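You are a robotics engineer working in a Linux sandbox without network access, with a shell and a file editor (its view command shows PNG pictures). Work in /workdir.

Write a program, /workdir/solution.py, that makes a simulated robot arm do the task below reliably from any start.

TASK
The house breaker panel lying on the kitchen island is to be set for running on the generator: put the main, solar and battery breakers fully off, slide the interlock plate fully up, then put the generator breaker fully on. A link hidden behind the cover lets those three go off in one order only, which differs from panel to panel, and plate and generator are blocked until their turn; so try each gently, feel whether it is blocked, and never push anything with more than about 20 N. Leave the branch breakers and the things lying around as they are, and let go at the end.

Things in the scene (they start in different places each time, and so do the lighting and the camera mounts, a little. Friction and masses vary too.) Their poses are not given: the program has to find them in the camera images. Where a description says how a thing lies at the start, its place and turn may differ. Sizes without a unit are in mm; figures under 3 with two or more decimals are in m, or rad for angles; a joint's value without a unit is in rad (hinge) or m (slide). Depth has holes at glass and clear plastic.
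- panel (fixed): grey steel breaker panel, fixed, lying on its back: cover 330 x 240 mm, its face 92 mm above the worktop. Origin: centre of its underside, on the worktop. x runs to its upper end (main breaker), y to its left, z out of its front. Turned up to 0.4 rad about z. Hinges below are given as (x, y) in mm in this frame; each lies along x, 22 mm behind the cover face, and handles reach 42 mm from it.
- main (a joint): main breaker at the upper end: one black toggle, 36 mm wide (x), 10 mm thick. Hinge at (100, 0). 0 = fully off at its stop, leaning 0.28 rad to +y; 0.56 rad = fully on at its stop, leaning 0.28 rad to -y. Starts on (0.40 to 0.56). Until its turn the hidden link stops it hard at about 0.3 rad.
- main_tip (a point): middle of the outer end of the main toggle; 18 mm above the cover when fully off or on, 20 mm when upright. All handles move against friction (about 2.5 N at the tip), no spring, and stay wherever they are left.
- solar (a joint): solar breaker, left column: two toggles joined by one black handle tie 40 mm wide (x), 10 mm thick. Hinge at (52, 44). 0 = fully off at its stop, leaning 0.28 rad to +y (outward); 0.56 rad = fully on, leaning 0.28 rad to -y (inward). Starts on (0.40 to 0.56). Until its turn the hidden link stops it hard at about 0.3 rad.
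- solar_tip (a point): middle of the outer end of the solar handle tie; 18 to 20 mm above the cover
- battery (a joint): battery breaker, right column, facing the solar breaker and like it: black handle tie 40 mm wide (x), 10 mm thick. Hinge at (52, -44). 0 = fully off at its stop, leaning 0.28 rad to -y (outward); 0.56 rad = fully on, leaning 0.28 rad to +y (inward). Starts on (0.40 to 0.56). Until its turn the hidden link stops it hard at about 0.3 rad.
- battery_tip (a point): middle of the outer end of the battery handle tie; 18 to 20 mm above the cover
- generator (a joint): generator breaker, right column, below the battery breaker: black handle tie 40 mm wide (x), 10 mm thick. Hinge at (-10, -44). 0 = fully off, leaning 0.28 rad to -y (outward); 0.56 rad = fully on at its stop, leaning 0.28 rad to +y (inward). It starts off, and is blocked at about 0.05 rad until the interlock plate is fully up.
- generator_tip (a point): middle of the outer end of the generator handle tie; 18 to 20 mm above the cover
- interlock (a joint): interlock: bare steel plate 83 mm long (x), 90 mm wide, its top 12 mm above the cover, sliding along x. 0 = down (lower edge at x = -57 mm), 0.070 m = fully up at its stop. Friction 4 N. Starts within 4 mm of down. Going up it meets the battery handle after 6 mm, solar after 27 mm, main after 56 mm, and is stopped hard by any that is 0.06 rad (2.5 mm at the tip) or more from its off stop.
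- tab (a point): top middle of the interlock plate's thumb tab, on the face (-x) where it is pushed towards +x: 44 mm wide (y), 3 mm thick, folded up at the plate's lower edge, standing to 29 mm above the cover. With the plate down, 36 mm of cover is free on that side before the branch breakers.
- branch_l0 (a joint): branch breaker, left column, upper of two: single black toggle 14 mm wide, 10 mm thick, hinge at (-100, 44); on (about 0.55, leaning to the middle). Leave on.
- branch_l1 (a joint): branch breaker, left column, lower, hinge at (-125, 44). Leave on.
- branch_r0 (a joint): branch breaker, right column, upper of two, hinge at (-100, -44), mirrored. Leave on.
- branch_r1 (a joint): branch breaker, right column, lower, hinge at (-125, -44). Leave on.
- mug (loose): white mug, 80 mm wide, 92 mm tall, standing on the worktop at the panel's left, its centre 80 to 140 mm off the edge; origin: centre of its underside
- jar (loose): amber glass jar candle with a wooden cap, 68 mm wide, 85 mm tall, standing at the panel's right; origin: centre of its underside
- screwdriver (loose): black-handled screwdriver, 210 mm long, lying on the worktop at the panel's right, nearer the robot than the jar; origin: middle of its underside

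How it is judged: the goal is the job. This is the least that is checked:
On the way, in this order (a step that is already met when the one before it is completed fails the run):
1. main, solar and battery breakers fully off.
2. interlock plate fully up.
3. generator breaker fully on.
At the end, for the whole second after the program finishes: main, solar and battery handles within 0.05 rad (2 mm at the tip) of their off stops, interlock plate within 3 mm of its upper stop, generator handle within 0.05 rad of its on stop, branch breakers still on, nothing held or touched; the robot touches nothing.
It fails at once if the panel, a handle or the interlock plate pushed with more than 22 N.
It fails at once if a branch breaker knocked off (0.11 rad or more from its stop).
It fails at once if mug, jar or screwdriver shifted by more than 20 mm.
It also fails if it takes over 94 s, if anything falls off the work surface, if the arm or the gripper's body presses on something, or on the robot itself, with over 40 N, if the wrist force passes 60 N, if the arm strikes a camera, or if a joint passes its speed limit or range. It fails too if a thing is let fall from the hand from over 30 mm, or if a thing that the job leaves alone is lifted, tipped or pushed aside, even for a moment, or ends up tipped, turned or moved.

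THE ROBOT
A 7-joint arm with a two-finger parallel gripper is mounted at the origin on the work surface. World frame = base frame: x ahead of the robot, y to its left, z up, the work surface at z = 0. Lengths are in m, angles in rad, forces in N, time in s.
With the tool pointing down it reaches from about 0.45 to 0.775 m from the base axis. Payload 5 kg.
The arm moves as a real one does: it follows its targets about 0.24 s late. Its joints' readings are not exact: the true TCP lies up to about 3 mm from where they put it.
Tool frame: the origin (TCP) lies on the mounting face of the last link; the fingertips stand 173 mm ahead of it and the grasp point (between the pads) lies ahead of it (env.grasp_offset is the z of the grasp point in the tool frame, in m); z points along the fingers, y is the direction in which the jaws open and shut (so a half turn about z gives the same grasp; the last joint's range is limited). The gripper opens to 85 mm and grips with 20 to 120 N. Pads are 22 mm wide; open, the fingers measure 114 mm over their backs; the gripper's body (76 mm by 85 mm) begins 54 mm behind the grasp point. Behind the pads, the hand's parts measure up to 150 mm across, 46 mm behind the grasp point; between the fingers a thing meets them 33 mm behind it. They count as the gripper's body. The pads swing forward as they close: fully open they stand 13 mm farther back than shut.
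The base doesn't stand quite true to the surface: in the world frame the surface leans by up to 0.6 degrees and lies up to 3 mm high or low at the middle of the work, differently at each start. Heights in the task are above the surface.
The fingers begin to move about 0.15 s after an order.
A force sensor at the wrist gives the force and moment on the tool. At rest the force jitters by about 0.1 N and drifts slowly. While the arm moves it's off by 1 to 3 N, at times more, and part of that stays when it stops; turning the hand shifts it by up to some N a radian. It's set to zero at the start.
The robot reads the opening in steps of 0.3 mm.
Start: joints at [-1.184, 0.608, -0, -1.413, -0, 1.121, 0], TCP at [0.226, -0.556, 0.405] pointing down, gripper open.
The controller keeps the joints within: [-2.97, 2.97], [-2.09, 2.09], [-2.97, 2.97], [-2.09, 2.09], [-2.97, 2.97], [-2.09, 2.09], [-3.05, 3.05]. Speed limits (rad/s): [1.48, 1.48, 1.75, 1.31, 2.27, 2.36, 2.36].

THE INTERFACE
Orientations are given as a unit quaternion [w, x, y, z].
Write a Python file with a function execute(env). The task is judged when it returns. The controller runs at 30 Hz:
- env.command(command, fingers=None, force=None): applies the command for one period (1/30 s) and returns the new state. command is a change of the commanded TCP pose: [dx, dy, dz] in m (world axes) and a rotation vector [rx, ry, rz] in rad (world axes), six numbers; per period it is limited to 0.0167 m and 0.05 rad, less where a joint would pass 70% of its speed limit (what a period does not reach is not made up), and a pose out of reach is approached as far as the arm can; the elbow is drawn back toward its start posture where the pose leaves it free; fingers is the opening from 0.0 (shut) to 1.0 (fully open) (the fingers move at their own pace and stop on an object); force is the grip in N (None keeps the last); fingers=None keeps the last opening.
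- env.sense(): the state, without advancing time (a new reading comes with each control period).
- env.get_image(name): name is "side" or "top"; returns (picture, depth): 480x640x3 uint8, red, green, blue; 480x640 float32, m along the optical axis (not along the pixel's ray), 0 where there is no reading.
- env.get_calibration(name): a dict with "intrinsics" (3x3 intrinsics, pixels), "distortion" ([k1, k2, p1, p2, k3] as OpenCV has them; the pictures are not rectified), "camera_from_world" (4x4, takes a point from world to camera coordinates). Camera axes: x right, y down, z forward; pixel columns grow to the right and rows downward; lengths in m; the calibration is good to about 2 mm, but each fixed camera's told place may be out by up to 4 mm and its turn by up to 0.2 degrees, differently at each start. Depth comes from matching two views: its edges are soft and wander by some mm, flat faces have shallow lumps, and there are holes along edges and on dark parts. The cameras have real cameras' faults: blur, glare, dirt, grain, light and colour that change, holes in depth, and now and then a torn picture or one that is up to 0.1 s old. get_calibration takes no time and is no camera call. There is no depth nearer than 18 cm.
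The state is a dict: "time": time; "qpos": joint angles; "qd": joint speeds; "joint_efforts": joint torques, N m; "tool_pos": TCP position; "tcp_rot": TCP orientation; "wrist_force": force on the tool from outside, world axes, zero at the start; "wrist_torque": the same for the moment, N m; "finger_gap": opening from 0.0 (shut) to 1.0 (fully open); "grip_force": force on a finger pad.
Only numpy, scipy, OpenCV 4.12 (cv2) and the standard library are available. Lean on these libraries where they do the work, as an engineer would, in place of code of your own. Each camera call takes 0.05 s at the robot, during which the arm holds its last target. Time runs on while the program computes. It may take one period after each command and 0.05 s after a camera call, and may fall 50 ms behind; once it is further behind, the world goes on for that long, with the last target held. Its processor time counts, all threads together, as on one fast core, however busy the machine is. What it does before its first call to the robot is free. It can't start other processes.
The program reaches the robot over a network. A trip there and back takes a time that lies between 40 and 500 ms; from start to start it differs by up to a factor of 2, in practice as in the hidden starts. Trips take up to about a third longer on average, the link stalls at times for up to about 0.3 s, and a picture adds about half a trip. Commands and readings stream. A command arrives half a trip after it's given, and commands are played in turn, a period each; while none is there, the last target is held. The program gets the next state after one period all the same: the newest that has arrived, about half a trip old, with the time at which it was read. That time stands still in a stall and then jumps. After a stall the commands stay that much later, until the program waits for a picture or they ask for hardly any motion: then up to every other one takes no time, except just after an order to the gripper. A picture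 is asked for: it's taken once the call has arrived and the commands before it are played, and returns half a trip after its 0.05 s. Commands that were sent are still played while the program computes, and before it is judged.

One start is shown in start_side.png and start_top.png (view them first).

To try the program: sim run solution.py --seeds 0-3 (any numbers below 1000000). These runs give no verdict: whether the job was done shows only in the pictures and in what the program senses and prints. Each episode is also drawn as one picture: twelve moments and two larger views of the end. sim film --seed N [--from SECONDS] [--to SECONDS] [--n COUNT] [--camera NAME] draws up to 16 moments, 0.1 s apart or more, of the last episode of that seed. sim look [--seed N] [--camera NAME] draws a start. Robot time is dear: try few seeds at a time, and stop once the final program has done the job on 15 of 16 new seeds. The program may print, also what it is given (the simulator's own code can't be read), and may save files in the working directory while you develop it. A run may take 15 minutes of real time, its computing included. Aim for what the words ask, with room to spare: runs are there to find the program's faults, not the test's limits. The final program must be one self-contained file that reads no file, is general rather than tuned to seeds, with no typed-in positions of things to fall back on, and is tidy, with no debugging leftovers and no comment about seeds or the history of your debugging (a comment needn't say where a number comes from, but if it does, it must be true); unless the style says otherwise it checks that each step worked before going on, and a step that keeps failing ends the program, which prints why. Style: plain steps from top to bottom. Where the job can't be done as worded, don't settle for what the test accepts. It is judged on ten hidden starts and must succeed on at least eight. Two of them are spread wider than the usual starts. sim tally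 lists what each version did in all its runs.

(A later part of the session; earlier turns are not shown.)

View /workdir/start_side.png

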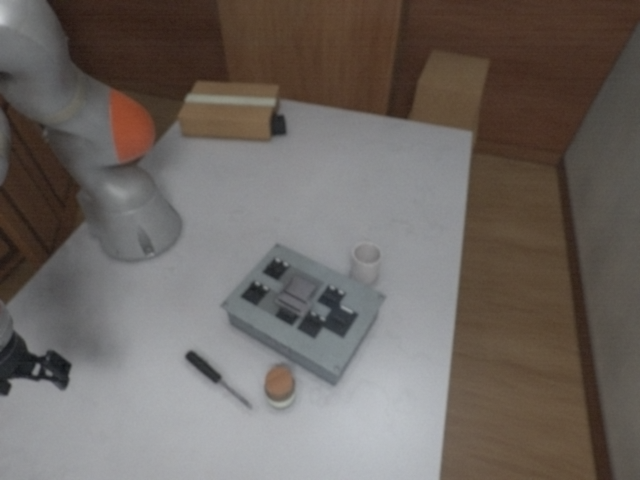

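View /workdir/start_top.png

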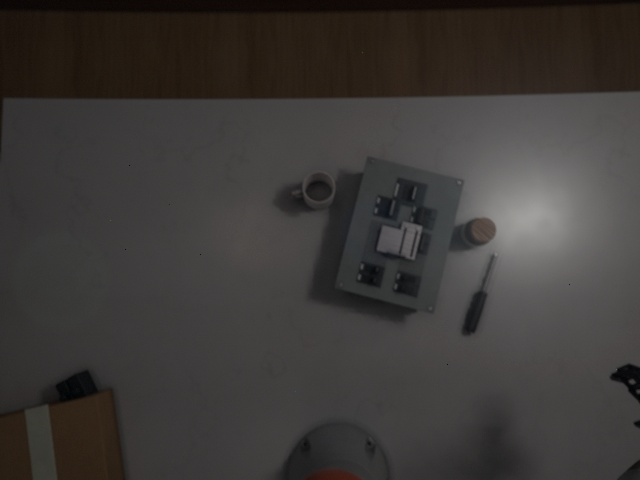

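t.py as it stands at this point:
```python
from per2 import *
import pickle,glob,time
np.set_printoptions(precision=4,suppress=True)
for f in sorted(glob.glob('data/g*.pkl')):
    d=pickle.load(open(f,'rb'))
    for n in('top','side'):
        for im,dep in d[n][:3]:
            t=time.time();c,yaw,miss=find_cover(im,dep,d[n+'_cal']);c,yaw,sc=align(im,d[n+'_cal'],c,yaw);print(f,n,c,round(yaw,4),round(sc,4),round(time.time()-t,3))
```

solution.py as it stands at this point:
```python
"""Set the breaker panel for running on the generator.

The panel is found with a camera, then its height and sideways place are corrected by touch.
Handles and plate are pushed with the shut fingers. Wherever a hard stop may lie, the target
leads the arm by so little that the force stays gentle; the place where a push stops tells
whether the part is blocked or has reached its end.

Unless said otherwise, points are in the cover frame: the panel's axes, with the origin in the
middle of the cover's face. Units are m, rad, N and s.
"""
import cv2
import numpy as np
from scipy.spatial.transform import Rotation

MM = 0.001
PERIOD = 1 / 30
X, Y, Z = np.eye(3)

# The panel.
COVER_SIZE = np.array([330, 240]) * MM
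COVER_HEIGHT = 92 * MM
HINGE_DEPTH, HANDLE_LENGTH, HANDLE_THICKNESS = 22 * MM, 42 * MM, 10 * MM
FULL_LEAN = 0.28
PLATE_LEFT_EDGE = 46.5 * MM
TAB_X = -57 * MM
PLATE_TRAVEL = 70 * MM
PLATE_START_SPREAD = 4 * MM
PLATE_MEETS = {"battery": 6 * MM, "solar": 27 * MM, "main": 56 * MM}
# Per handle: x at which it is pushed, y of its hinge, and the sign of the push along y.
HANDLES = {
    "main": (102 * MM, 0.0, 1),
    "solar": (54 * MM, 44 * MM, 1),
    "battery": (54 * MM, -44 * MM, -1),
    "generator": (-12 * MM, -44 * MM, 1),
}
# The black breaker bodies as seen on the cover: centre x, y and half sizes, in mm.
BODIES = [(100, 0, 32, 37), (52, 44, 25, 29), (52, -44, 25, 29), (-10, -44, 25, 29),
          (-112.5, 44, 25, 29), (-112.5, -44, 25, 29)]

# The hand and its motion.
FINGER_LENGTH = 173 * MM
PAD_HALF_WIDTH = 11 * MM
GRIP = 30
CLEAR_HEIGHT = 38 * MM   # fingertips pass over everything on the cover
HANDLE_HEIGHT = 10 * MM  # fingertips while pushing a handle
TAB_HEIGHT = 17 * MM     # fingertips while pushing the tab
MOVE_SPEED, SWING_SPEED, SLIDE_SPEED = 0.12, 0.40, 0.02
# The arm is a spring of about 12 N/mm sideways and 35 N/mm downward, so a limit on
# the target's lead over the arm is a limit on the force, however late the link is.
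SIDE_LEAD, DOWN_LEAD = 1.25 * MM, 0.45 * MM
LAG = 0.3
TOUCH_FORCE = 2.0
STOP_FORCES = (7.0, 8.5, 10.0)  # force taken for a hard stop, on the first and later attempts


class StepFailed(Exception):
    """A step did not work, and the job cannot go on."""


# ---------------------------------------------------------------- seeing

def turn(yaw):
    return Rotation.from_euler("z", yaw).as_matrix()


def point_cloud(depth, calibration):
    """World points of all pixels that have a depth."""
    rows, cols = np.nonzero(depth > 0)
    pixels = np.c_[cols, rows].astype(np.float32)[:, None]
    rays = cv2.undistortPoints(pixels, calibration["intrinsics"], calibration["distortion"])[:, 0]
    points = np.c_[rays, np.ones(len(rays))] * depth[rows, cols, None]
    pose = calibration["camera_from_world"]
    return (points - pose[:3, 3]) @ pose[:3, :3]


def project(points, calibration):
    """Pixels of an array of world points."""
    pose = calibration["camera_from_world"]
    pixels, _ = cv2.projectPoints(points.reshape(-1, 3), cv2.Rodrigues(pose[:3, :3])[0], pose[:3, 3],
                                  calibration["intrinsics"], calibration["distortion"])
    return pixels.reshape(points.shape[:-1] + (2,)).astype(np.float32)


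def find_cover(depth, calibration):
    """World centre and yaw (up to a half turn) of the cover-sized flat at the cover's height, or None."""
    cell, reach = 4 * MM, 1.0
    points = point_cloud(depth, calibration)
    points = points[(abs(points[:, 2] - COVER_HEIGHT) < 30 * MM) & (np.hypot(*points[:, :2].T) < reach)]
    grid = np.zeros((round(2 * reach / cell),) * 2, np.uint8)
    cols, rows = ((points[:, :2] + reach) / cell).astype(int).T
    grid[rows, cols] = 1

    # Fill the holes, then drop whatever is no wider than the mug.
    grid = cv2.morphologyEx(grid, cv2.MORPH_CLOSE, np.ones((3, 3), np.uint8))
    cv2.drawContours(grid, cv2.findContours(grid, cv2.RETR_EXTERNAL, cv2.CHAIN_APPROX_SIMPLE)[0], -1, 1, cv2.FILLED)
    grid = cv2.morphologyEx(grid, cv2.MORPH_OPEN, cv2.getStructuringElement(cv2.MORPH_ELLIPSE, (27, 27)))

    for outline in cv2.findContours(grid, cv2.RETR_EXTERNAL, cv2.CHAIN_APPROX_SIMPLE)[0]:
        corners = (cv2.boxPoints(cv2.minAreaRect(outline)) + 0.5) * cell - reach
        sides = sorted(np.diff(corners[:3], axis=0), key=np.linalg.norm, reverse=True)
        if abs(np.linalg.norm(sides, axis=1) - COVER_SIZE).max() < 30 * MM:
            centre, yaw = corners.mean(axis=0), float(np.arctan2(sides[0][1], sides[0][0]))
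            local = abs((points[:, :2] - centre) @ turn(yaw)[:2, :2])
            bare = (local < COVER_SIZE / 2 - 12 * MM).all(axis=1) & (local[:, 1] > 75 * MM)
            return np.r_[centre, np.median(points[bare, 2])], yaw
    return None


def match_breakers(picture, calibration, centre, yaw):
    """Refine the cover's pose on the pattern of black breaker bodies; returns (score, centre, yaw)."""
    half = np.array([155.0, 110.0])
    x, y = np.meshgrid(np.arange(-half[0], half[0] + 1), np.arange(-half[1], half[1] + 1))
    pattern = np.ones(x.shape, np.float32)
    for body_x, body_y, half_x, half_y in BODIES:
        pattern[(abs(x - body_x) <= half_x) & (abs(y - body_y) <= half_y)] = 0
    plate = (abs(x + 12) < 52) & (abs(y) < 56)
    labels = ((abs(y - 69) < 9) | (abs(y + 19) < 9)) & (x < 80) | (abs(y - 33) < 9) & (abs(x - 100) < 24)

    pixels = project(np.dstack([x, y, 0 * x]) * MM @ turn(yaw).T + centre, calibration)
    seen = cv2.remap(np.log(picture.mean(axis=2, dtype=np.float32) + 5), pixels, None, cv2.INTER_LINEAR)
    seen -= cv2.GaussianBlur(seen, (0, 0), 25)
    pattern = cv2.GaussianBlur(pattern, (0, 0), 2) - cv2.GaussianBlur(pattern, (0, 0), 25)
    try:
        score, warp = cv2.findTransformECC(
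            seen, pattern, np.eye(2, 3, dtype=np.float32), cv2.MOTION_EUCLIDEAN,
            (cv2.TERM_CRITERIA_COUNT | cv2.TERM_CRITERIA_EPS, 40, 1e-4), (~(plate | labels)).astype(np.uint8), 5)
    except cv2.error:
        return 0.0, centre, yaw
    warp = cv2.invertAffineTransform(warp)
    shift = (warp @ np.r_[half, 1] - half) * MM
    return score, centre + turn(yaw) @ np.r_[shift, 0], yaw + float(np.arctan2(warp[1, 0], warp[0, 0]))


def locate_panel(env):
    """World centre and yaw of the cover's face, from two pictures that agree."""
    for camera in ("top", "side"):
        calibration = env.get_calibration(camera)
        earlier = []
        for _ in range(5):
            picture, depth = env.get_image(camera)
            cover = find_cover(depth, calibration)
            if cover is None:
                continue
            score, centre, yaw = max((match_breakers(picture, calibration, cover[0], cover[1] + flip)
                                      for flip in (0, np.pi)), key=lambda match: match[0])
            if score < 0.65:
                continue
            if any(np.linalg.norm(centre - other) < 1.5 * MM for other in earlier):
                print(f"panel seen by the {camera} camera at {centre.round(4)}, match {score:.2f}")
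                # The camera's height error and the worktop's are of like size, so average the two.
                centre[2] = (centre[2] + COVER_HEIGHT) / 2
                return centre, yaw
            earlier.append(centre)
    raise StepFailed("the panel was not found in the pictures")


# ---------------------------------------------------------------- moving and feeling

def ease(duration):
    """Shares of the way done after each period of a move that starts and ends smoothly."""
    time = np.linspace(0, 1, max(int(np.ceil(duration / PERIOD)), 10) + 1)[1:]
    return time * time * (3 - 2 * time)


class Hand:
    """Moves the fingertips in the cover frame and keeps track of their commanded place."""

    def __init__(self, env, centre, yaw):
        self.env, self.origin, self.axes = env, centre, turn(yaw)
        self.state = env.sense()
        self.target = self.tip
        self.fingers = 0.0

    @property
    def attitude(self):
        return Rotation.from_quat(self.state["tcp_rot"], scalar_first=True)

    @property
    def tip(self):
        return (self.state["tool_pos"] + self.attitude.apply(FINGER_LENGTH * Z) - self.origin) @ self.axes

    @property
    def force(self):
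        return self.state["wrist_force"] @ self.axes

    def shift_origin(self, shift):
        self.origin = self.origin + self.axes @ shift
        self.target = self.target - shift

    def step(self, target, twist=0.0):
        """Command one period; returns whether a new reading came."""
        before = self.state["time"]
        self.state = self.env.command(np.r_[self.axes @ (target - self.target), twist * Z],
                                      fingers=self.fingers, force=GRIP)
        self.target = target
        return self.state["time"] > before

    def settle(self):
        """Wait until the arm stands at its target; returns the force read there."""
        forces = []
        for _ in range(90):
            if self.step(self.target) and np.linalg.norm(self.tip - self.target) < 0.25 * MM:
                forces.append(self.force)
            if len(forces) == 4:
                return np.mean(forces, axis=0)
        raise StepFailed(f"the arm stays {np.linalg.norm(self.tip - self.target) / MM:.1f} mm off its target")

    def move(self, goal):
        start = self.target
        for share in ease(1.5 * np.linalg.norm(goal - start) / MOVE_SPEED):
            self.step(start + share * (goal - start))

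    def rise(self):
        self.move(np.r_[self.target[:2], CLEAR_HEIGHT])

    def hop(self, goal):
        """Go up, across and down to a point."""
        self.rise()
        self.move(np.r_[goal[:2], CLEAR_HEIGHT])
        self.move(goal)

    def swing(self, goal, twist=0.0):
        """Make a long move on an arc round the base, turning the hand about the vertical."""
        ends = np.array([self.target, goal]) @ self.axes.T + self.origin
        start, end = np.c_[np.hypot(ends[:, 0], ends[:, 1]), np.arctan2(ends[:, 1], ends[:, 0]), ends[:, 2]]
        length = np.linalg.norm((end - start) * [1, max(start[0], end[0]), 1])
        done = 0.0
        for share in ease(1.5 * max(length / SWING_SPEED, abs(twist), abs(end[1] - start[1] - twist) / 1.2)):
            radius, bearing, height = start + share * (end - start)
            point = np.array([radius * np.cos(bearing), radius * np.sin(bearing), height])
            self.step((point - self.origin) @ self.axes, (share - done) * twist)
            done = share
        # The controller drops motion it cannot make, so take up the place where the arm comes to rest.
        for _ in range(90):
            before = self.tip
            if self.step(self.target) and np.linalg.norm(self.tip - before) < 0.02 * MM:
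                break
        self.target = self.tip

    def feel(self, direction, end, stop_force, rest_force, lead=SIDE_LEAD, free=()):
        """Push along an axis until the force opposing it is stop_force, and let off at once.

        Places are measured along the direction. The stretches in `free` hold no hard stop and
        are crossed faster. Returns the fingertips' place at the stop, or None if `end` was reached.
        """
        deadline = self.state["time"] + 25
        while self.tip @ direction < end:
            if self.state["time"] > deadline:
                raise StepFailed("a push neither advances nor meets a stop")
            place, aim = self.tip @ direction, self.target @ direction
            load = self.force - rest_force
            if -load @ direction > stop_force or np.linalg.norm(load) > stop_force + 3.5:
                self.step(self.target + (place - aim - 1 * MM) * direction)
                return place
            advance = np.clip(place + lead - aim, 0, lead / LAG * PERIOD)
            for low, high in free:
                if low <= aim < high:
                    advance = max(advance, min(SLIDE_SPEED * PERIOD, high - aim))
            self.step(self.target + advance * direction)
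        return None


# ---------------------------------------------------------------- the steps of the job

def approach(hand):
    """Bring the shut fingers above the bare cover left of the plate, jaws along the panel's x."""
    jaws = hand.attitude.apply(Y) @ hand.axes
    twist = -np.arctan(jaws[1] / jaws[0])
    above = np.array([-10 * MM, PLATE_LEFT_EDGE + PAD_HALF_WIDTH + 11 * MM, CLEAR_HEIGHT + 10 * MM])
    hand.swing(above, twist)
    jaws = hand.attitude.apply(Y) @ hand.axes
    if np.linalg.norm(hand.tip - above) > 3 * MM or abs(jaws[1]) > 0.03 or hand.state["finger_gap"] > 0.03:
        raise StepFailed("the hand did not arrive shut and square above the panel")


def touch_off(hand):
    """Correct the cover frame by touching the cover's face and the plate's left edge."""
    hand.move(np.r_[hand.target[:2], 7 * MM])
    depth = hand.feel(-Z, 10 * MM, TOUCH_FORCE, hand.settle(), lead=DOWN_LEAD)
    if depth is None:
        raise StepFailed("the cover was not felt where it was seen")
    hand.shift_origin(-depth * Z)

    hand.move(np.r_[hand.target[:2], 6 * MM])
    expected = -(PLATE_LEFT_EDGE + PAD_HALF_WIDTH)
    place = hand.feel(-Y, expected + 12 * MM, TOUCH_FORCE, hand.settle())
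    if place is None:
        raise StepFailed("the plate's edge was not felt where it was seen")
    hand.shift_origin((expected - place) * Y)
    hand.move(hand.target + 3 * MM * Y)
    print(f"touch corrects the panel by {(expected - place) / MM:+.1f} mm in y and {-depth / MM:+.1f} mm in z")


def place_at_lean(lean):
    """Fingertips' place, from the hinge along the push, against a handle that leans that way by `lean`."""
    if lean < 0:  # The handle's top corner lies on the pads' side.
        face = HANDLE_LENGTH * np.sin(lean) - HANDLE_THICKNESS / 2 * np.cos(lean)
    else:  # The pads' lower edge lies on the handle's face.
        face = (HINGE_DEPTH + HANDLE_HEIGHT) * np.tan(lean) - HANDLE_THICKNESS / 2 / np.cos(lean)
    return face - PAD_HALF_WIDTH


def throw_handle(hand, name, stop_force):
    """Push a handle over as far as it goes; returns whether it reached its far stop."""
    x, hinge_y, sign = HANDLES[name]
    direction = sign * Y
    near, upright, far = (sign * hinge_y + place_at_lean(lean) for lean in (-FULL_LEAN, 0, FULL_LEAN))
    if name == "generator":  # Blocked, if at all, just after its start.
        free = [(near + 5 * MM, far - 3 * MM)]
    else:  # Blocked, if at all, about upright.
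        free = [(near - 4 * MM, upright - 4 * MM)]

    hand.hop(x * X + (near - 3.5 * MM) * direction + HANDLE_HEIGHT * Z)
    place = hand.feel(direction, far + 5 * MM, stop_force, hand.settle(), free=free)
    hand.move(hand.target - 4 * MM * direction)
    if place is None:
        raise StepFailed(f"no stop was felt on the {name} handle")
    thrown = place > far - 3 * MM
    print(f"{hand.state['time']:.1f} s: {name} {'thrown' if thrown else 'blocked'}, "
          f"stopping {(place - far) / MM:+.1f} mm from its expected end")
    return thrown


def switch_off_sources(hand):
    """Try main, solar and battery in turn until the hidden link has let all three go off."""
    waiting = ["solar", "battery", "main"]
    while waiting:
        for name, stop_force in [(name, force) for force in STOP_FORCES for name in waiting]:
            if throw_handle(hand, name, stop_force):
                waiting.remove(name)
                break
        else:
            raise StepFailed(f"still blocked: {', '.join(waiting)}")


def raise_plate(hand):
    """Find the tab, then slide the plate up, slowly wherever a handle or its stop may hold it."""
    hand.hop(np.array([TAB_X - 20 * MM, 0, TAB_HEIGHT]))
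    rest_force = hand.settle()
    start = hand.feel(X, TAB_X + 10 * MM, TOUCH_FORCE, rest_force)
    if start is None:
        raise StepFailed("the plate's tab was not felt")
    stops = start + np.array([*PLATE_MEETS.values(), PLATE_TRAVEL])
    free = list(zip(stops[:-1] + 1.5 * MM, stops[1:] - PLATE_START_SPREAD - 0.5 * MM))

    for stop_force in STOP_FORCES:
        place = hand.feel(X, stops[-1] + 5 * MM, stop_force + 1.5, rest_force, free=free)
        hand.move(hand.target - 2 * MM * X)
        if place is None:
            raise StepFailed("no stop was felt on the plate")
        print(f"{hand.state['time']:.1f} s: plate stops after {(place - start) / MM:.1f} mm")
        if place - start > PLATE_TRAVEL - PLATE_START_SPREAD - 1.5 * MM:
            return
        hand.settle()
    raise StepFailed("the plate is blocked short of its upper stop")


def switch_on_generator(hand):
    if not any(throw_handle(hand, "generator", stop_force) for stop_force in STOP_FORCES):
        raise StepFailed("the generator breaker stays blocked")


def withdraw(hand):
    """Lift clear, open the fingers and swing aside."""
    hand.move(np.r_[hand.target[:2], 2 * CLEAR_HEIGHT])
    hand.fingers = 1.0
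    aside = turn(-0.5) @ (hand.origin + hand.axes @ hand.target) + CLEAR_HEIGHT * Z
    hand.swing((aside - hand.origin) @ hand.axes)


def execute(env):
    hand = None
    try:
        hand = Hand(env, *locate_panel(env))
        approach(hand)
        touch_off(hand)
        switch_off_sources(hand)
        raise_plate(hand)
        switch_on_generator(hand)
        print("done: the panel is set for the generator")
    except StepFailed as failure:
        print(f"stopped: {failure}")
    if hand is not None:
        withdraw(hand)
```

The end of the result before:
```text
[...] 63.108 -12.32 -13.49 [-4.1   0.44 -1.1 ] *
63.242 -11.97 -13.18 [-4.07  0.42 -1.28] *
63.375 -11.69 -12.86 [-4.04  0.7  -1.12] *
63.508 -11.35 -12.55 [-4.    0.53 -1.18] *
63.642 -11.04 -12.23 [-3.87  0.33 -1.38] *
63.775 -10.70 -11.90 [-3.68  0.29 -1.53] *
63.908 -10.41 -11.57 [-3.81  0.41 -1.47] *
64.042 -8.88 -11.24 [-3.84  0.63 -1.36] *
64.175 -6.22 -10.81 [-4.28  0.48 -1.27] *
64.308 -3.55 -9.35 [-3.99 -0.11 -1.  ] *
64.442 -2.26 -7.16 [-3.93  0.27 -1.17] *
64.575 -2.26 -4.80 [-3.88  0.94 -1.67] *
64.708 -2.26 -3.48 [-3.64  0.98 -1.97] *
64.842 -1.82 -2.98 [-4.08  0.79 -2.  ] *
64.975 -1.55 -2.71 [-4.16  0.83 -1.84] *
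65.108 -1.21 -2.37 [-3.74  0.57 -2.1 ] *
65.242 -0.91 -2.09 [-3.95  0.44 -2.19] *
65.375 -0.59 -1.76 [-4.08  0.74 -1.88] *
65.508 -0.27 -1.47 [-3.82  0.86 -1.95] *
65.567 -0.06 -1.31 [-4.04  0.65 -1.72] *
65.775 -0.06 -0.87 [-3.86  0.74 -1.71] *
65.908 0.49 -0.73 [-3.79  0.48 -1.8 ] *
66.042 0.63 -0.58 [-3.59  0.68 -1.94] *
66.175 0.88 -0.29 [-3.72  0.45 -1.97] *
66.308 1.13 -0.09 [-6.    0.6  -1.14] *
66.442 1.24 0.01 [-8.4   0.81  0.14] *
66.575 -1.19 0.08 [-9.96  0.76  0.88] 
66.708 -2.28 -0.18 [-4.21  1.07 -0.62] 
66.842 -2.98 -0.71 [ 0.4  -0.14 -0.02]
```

```bash
cd /workdir; cat solution.py > sv.py; cat >> sv.py <<'E'

import pickle
def execute(env):
    out=[];d={}
    for cam in('top','side'):
        cal=env.get_calibration(cam);t=env.sense()['time'];im,dep=env.get_image(cam);d[cam]=(im,dep,cal)
        c=find_cover(dep,cal)
        if c is None: print(cam,'NONE');continue
        m=sorted((match_breakers(im,cal,c[0],c[1]+f) for f in(0,np.pi)),key=lambda m:-m[0]);out.append(m)
    sc,c,y=out[0][0];b=np.arctan2(c[1],c[0]);w=lambda a:(a+np.pi)%(2*np.pi)-np.pi
    print('r %.3f bear %.2f rel %.2f z %.1f'%(np.hypot(*c[:2]),b,w(y-b),c[2]*1e3),'scores',[round(m[0],2) for o in out for m in o],'side-top',((out[-1][0][1]-c)@turn(y)*1e3).round(1),'%.3f'%w(out[-1][0][2]-y))
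    pickle.dump(d,open('data/sv_%d_%d.pkl'%(c[0]*1e4,c[1]*1e4),'wb'))
E
sim run sv.py --seeds 0-23 | grep -v -e peaks -e printed | paste - -
```

```text
seed 0: ran (1.82 s, 0.21 s of it while the program computed)	    r 0.570 bear -0.26 rel -0.60 z 92.5 scores [0.91, 0.0, 0.14, 0.0] side-top [-924.2  112.3    7.1] -2.032
seed 1: ran (1.81 s, 0.24 s of it while the program computed)	    r 0.617 bear 0.33 rel 0.51 z 92.1 scores [0.91, 0.0, 0.16, 0.0] side-top [-38.8 678.6   2.3] 2.538
seed 2: ran (1.86 s, 0.28 s of it while the program computed)	    r 0.609 bear -0.13 rel -0.47 z 91.2 scores [0.92, 0.0, 0.2, 0.15] side-top [-867.5  333.9   -3. ] 0.217
seed 3: ran (1.9 s, 0.38 s of it while the program computed)	    r 0.580 bear -0.21 rel 0.49 z 96.2 scores [0.95, 0.0, 0.15, 0.14] side-top [-295.   860.4  -16.2] 3.123
seed 4: ran (1.92 s, 0.32 s of it while the program computed)	    r 0.558 bear 0.22 rel -0.40 z 94.1 scores [0.94, 0.0, 0.16, 0.0] side-top [-578.5  405.9    3.1] -2.729
seed 5: ran (1.9 s, 0.28 s of it while the program computed)	    r 0.574 bear 0.34 rel -0.39 z 93.8 scores [0.92, 0.0, 0.54, 0.0] side-top [-1.9 11.3  2. ] -0.002
seed 6: ran (1.94 s, 0.33 s of it while the program computed)	    r 0.617 bear -0.10 rel -0.41 z 96.0 scores [0.93, 0.0, 0.15, 0.14] side-top [-8.716e+02  2.599e+02  6.000e-01] -0.510
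seed 7: ran (1.82 s, 0.26 s of it while the program computed)	    r 0.607 bear 0.24 rel -0.67 z 91.0 scores [0.86, 0.0, 0.14, 0.14] side-top [-727.5  210.9    1.4] 0.508
seed 8: ran (1.85 s, 0.29 s of it while the program computed)	    r 0.583 bear 0.31 rel -0.21 z 88.8 scores [0.96, 0.0, 0.13, 0.12] side-top [-462.8  499.4   -0.7] -3.019
seed 9: ran (1.76 s, 0.23 s of it while the program computed)	    r 0.610 bear -0.18 rel 0.04 z 91.6 scores [0.94, 0.0, 0.12, 0.11] side-top [-678.5  672.8   -2.8] 0.186
seed 10: ran (1.84 s, 0.26 s of it while the program computed)	    r 0.609 bear -0.16 rel -0.33 z 87.9 scores [0.93, 0.0, 0.15, 0.0] side-top [-826.4  389.6   14. ] -2.420
seed 11: ran (1.9 s, 0.33 s of it while the program computed)	    r 0.544 bear -0.09 rel -0.52 z 95.3 scores [0.89, 0.0, 0.29, 0.18] side-top [-777.4  324.3   -7.1] 0.737
seed 12: ran (1.84 s, 0.28 s of it while the program computed)	    r 0.562 bear 0.26 rel -0.18 z 94.0 scores [0.9, 0.0, 0.15, 0.15] side-top [-467.7  523.7   -9.6] -2.971
seed 13: ran (1.83 s, 0.23 s of it while the program computed)	    r 0.614 bear 0.02 rel -0.31 z 92.4 scores [0.92, 0.0, 0.17, 0.0] side-top [-719.4  422.8    9.2] -2.603
seed 14: ran (1.95 s, 0.36 s of it while the program computed)	    r 0.558 bear -0.24 rel 0.13 z 94.6 scores [0.87, 0.0, 0.15, 0.11] side-top [-596.5  687.8  -10.2] -2.785
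seed 15: ran (1.77 s, 0.24 s of it while the program computed)	    r 0.570 bear 0.22 rel -0.17 z 92.1 scores [0.9, 0.0, 0.15, 0.0] side-top [-482.7  531.3   -2. ] -2.957
seed 16: ran (1.84 s, 0.28 s of it while the program computed)	    r 0.566 bear 0.09 rel 0.15 z 99.7 scores [0.92, 0.0, 0.14, 0.12] side-top [-390.1  675.7   -9.2] -3.128
seed 17: ran (1.74 s, 0.22 s of it while the program computed)	    r 0.606 bear -0.11 rel 0.20 z 86.3 scores [0.95, 0.0, 0.14, 0.0] side-top [-492.6  745.3    5.2] -2.979
seed 18: ran (1.82 s, 0.23 s of it while the program computed)	    r 0.603 bear 0.02 rel -0.56 z 89.8 scores [0.94, 0.0, 0.14, 0.0] side-top [-796.5  243.     2.2] -2.333
seed 19: ran (1.86 s, 0.31 s of it while the program computed)	    r 0.626 bear 0.05 rel -0.39 z 92.6 scores [0.88, 0.0, 0.23, 0.15] side-top [-687.3  455.7   -2.3] -0.044
seed 20: ran (1.82 s, 0.25 s of it while the program computed)	    r 0.549 bear -0.07 rel 0.44 z 97.4 scores [0.89, 0.0, 0.15, 0.0] side-top [-230.7  802.   -20.4] 3.023
seed 21: ran (1.77 s, 0.23 s of it while the program computed)	    r 0.613 bear -0.14 rel -0.28 z 97.6 scores [0.92, 0.0, 0.16, 0.0] side-top [-803.9  423.8   -6.2] -2.496
seed 22: ran (1.79 s, 0.23 s of it while the program computed)	    r 0.567 bear -0.10 rel 0.24 z 95.2 scores [0.87, 0.0, 0.13, 0.0] side-top [-429.8  753.6   -4.2] -3.055
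seed 23: ran (1.86 s, 0.33 s of it while the program computed)	    r 0.552 bear -0.01 rel -0.45 z 96.1 scores [0.85, 0.0, 0.32, 0.14] side-top [-719.8  392.5   -6.6] 0.659
24 run
```

```bash
cd /workdir; python3 - <<'E'
s=open('solution.py').read()
s=s.replace('''def find_cover(depth, calibration):
    """World centre and yaw (up to a half turn) of the cover-sized flat at the cover's height, or None."""''','''def find_flats(depth, calibration):
    """Yield world centre and yaw (up to a half turn) of each cover-sized flat at the cover's height."""''')
s=s.replace('''            return np.r_[centre, np.median(points[bare, 2])], yaw
    return None
''','''            yield np.r_[centre, np.median(points[bare, 2])], yaw
''')
open('solution.py','w').write(s)
E
cat > t.py <<'E'
from solution import *
import pickle,glob,time
w=lambda a:(a+np.pi)%(2*np.pi)-np.pi
D=[];rows=[]
for f in sorted(glob.glob('data/sv_*')):
    d=pickle.load(open(f,'rb'));o=[]
    for cam in('top','side'):
        im,dep,cal=d[cam]
        m=sorted([match_breakers(im,cal,c,y+fl)+(c,) for c,y in find_flats(dep,cal) for fl in (0,np.pi)],key=lambda m:-m[0]);o.append(m)
    sc,c,y,c0=o[0][0];dd=((o[1][0][1]-c)@turn(y)*1e3);D.append(dd)
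    print([[round(a[0],2) for a in m] for m in o],dd.round(1),round(w(o[1][0][2]-y),3),((c0-c)*1e3).round(1),((o[1][0][3]-o[1][0][1])*1e3).round(1))
D=np.array(D);D=D[abs(D).max(1)<30];print(D.mean(0),D.std(0))
E
python3 t.py
```

```text
[[0.92, 0.0], [0.54, 0.0]] [-1.9 11.3  2. ] -0.002 [2.5 0.9 0. ] [-1.9 -8.1  0. ]
[[0.87, 0.0], [0.94, 0.15, 0.11, 0.0]] [ 2.5 -5.2 -1.7] 0.0 [ 3.3 -5.7  0. ] [-2.8  6.2  0. ]
[[0.89, 0.0], [0.9, 0.29, 0.18, 0.0]] [ 2.8  3.8 -3.7] 0.006 [ 1.5 -3.1  0. ] [-4.8  5.6  0. ]
[[0.9, 0.0], [0.92, 0.15, 0.15, 0.0]] [-6.7  1.6 -0.4] 0.009 [2.6 0.  0. ] [-0.4 -1.6  0. ]
[[0.94, 0.0], [0.9, 0.16, 0.0, 0.0]] [-1.7  2.   0.7] 0.002 [2.5 0.4 0. ] [-2.3  2.   0. ]
[[0.89, 0.0], [0.89, 0.15, 0.0, 0.0]] [ 0.5  3.6 -9.9] 0.001 [ 2.  -2.6  0. ] [1.1 4.1 0. ]
[[0.91, 0.0], [0.54, 0.14, 0.0, 0.0]] [-2.   5.9  2.3] -0.008 [ 0.9 -2.9  0. ] [-10.6  -2.2   0. ]
[[0.85, 0.0], [0.9, 0.32, 0.14, 0.0]] [-4.4 -2.3 -0.8] 0.007 [ 2.7 -2.9  0. ] [-0.8  6.4  0. ]
[[0.9, 0.0], [0.86, 0.15, 0.0, 0.0]] [-2.   0.7 -4. ] 0.003 [ 4.6 -0.4  0. ] [ 0.3 -2.1  0. ]
[[0.96, 0.0], [0.91, 0.13, 0.12, 0.0]] [-3.3  0.3  0.6] -0.005 [ 2.5 -0.   0. ] [-1.   0.1  0. ]
[[0.92, 0.0], [0.92, 0.14, 0.12, 0.0]] [ 1.   1.2 -4.6] 0.001 [ 4.8 -1.3  0. ] [-0.9  2.3  0. ]
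[[0.87, 0.0], [0.8, 0.13, 0.0, 0.0]] [-2.6  4.3 -5.1] 0.003 [ 6.3 -3.6  0. ] [-1.2 -0.3  0. ]
[[0.95, 0.0], [0.83, 0.24, 0.15, 0.14]] [-0.1  2.6 -8.6] 0.008 [ 3.9 -3.2  0. ] [0.8 4.5 0. ]
[[0.91, 0.0], [0.81, 0.16, 0.0, 0.0]] [-3.  -7.5 -1. ] -0.008 [3.2 0.7 0. ] [-2.3  6.8  0. ]
[[0.86, 0.0], [0.89, 0.27, 0.14, 0.14]] [-5.2  3.1  1.3] 0.001 [ 5.9 -0.8  0. ] [0.3 6.5 0. ]
[[0.94, 0.0], [0.73, 0.12, 0.11, 0.0]] [-9.3  2.2 -6.6] 0.01 [ 3.5 -3.7  0. ] [-3.5  5.1  0. ]
[[0.93, 0.0], [0.78, 0.15, 0.0, 0.0]] [-5.   8.1  6.8] -0.046 [ 1.7 -0.9  0. ] [-5.2  6.6  0. ]
[[0.95, 0.0], [0.74, 0.14, 0.0, 0.0]] [ 2.  -5.2  5. ] 0.007 [ 1.  -1.3  0. ] [-3.4  8.2  0. ]
[[0.94, 0.0], [0.91, 0.14, 0.0, 0.0]] [-4.2  2.5  6.5] 0.002 [ 3.1 -2.6  0. ] [-4.9  6.4  0. ]
[[0.92, 0.0], [0.76, 0.2, 0.15, 0.0]] [-4.   2.3 -3.8] 0.01 [ 3.4 -3.4  0. ] [-3.9  7.1  0. ]
[[0.92, 0.0], [0.88, 0.16, 0.0, 0.0]] [-5.  -6.4 -7.1] -0.001 [ 2.6 -4.6  0. ] [-2.6  6.5  0. ]
[[0.93, 0.0], [0.91, 0.15, 0.14, 0.0]] [-0.5  4.8 -1.7] -0.007 [ 3.8 -3.6  0. ] [-5.6  7.1  0. ]
[[0.92, 0.0], [0.65, 0.17, 0.0, 0.0]] [-6.9  0.7  4.8] 0.047 [ 3.9 -2.1  0. ] [-3.7  3.3  0. ]
[[0.88, 0.0], [0.92, 0.23, 0.15, 0.0]] [-0.1 -4.8  1.3] 0.005 [ 2.9 -1.7  0. ] [-4.8  6.4  0. ]
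[-2.45026376  1.22613295 -1.15420528] [3.05653692 4.48417223 4.47869803]
```

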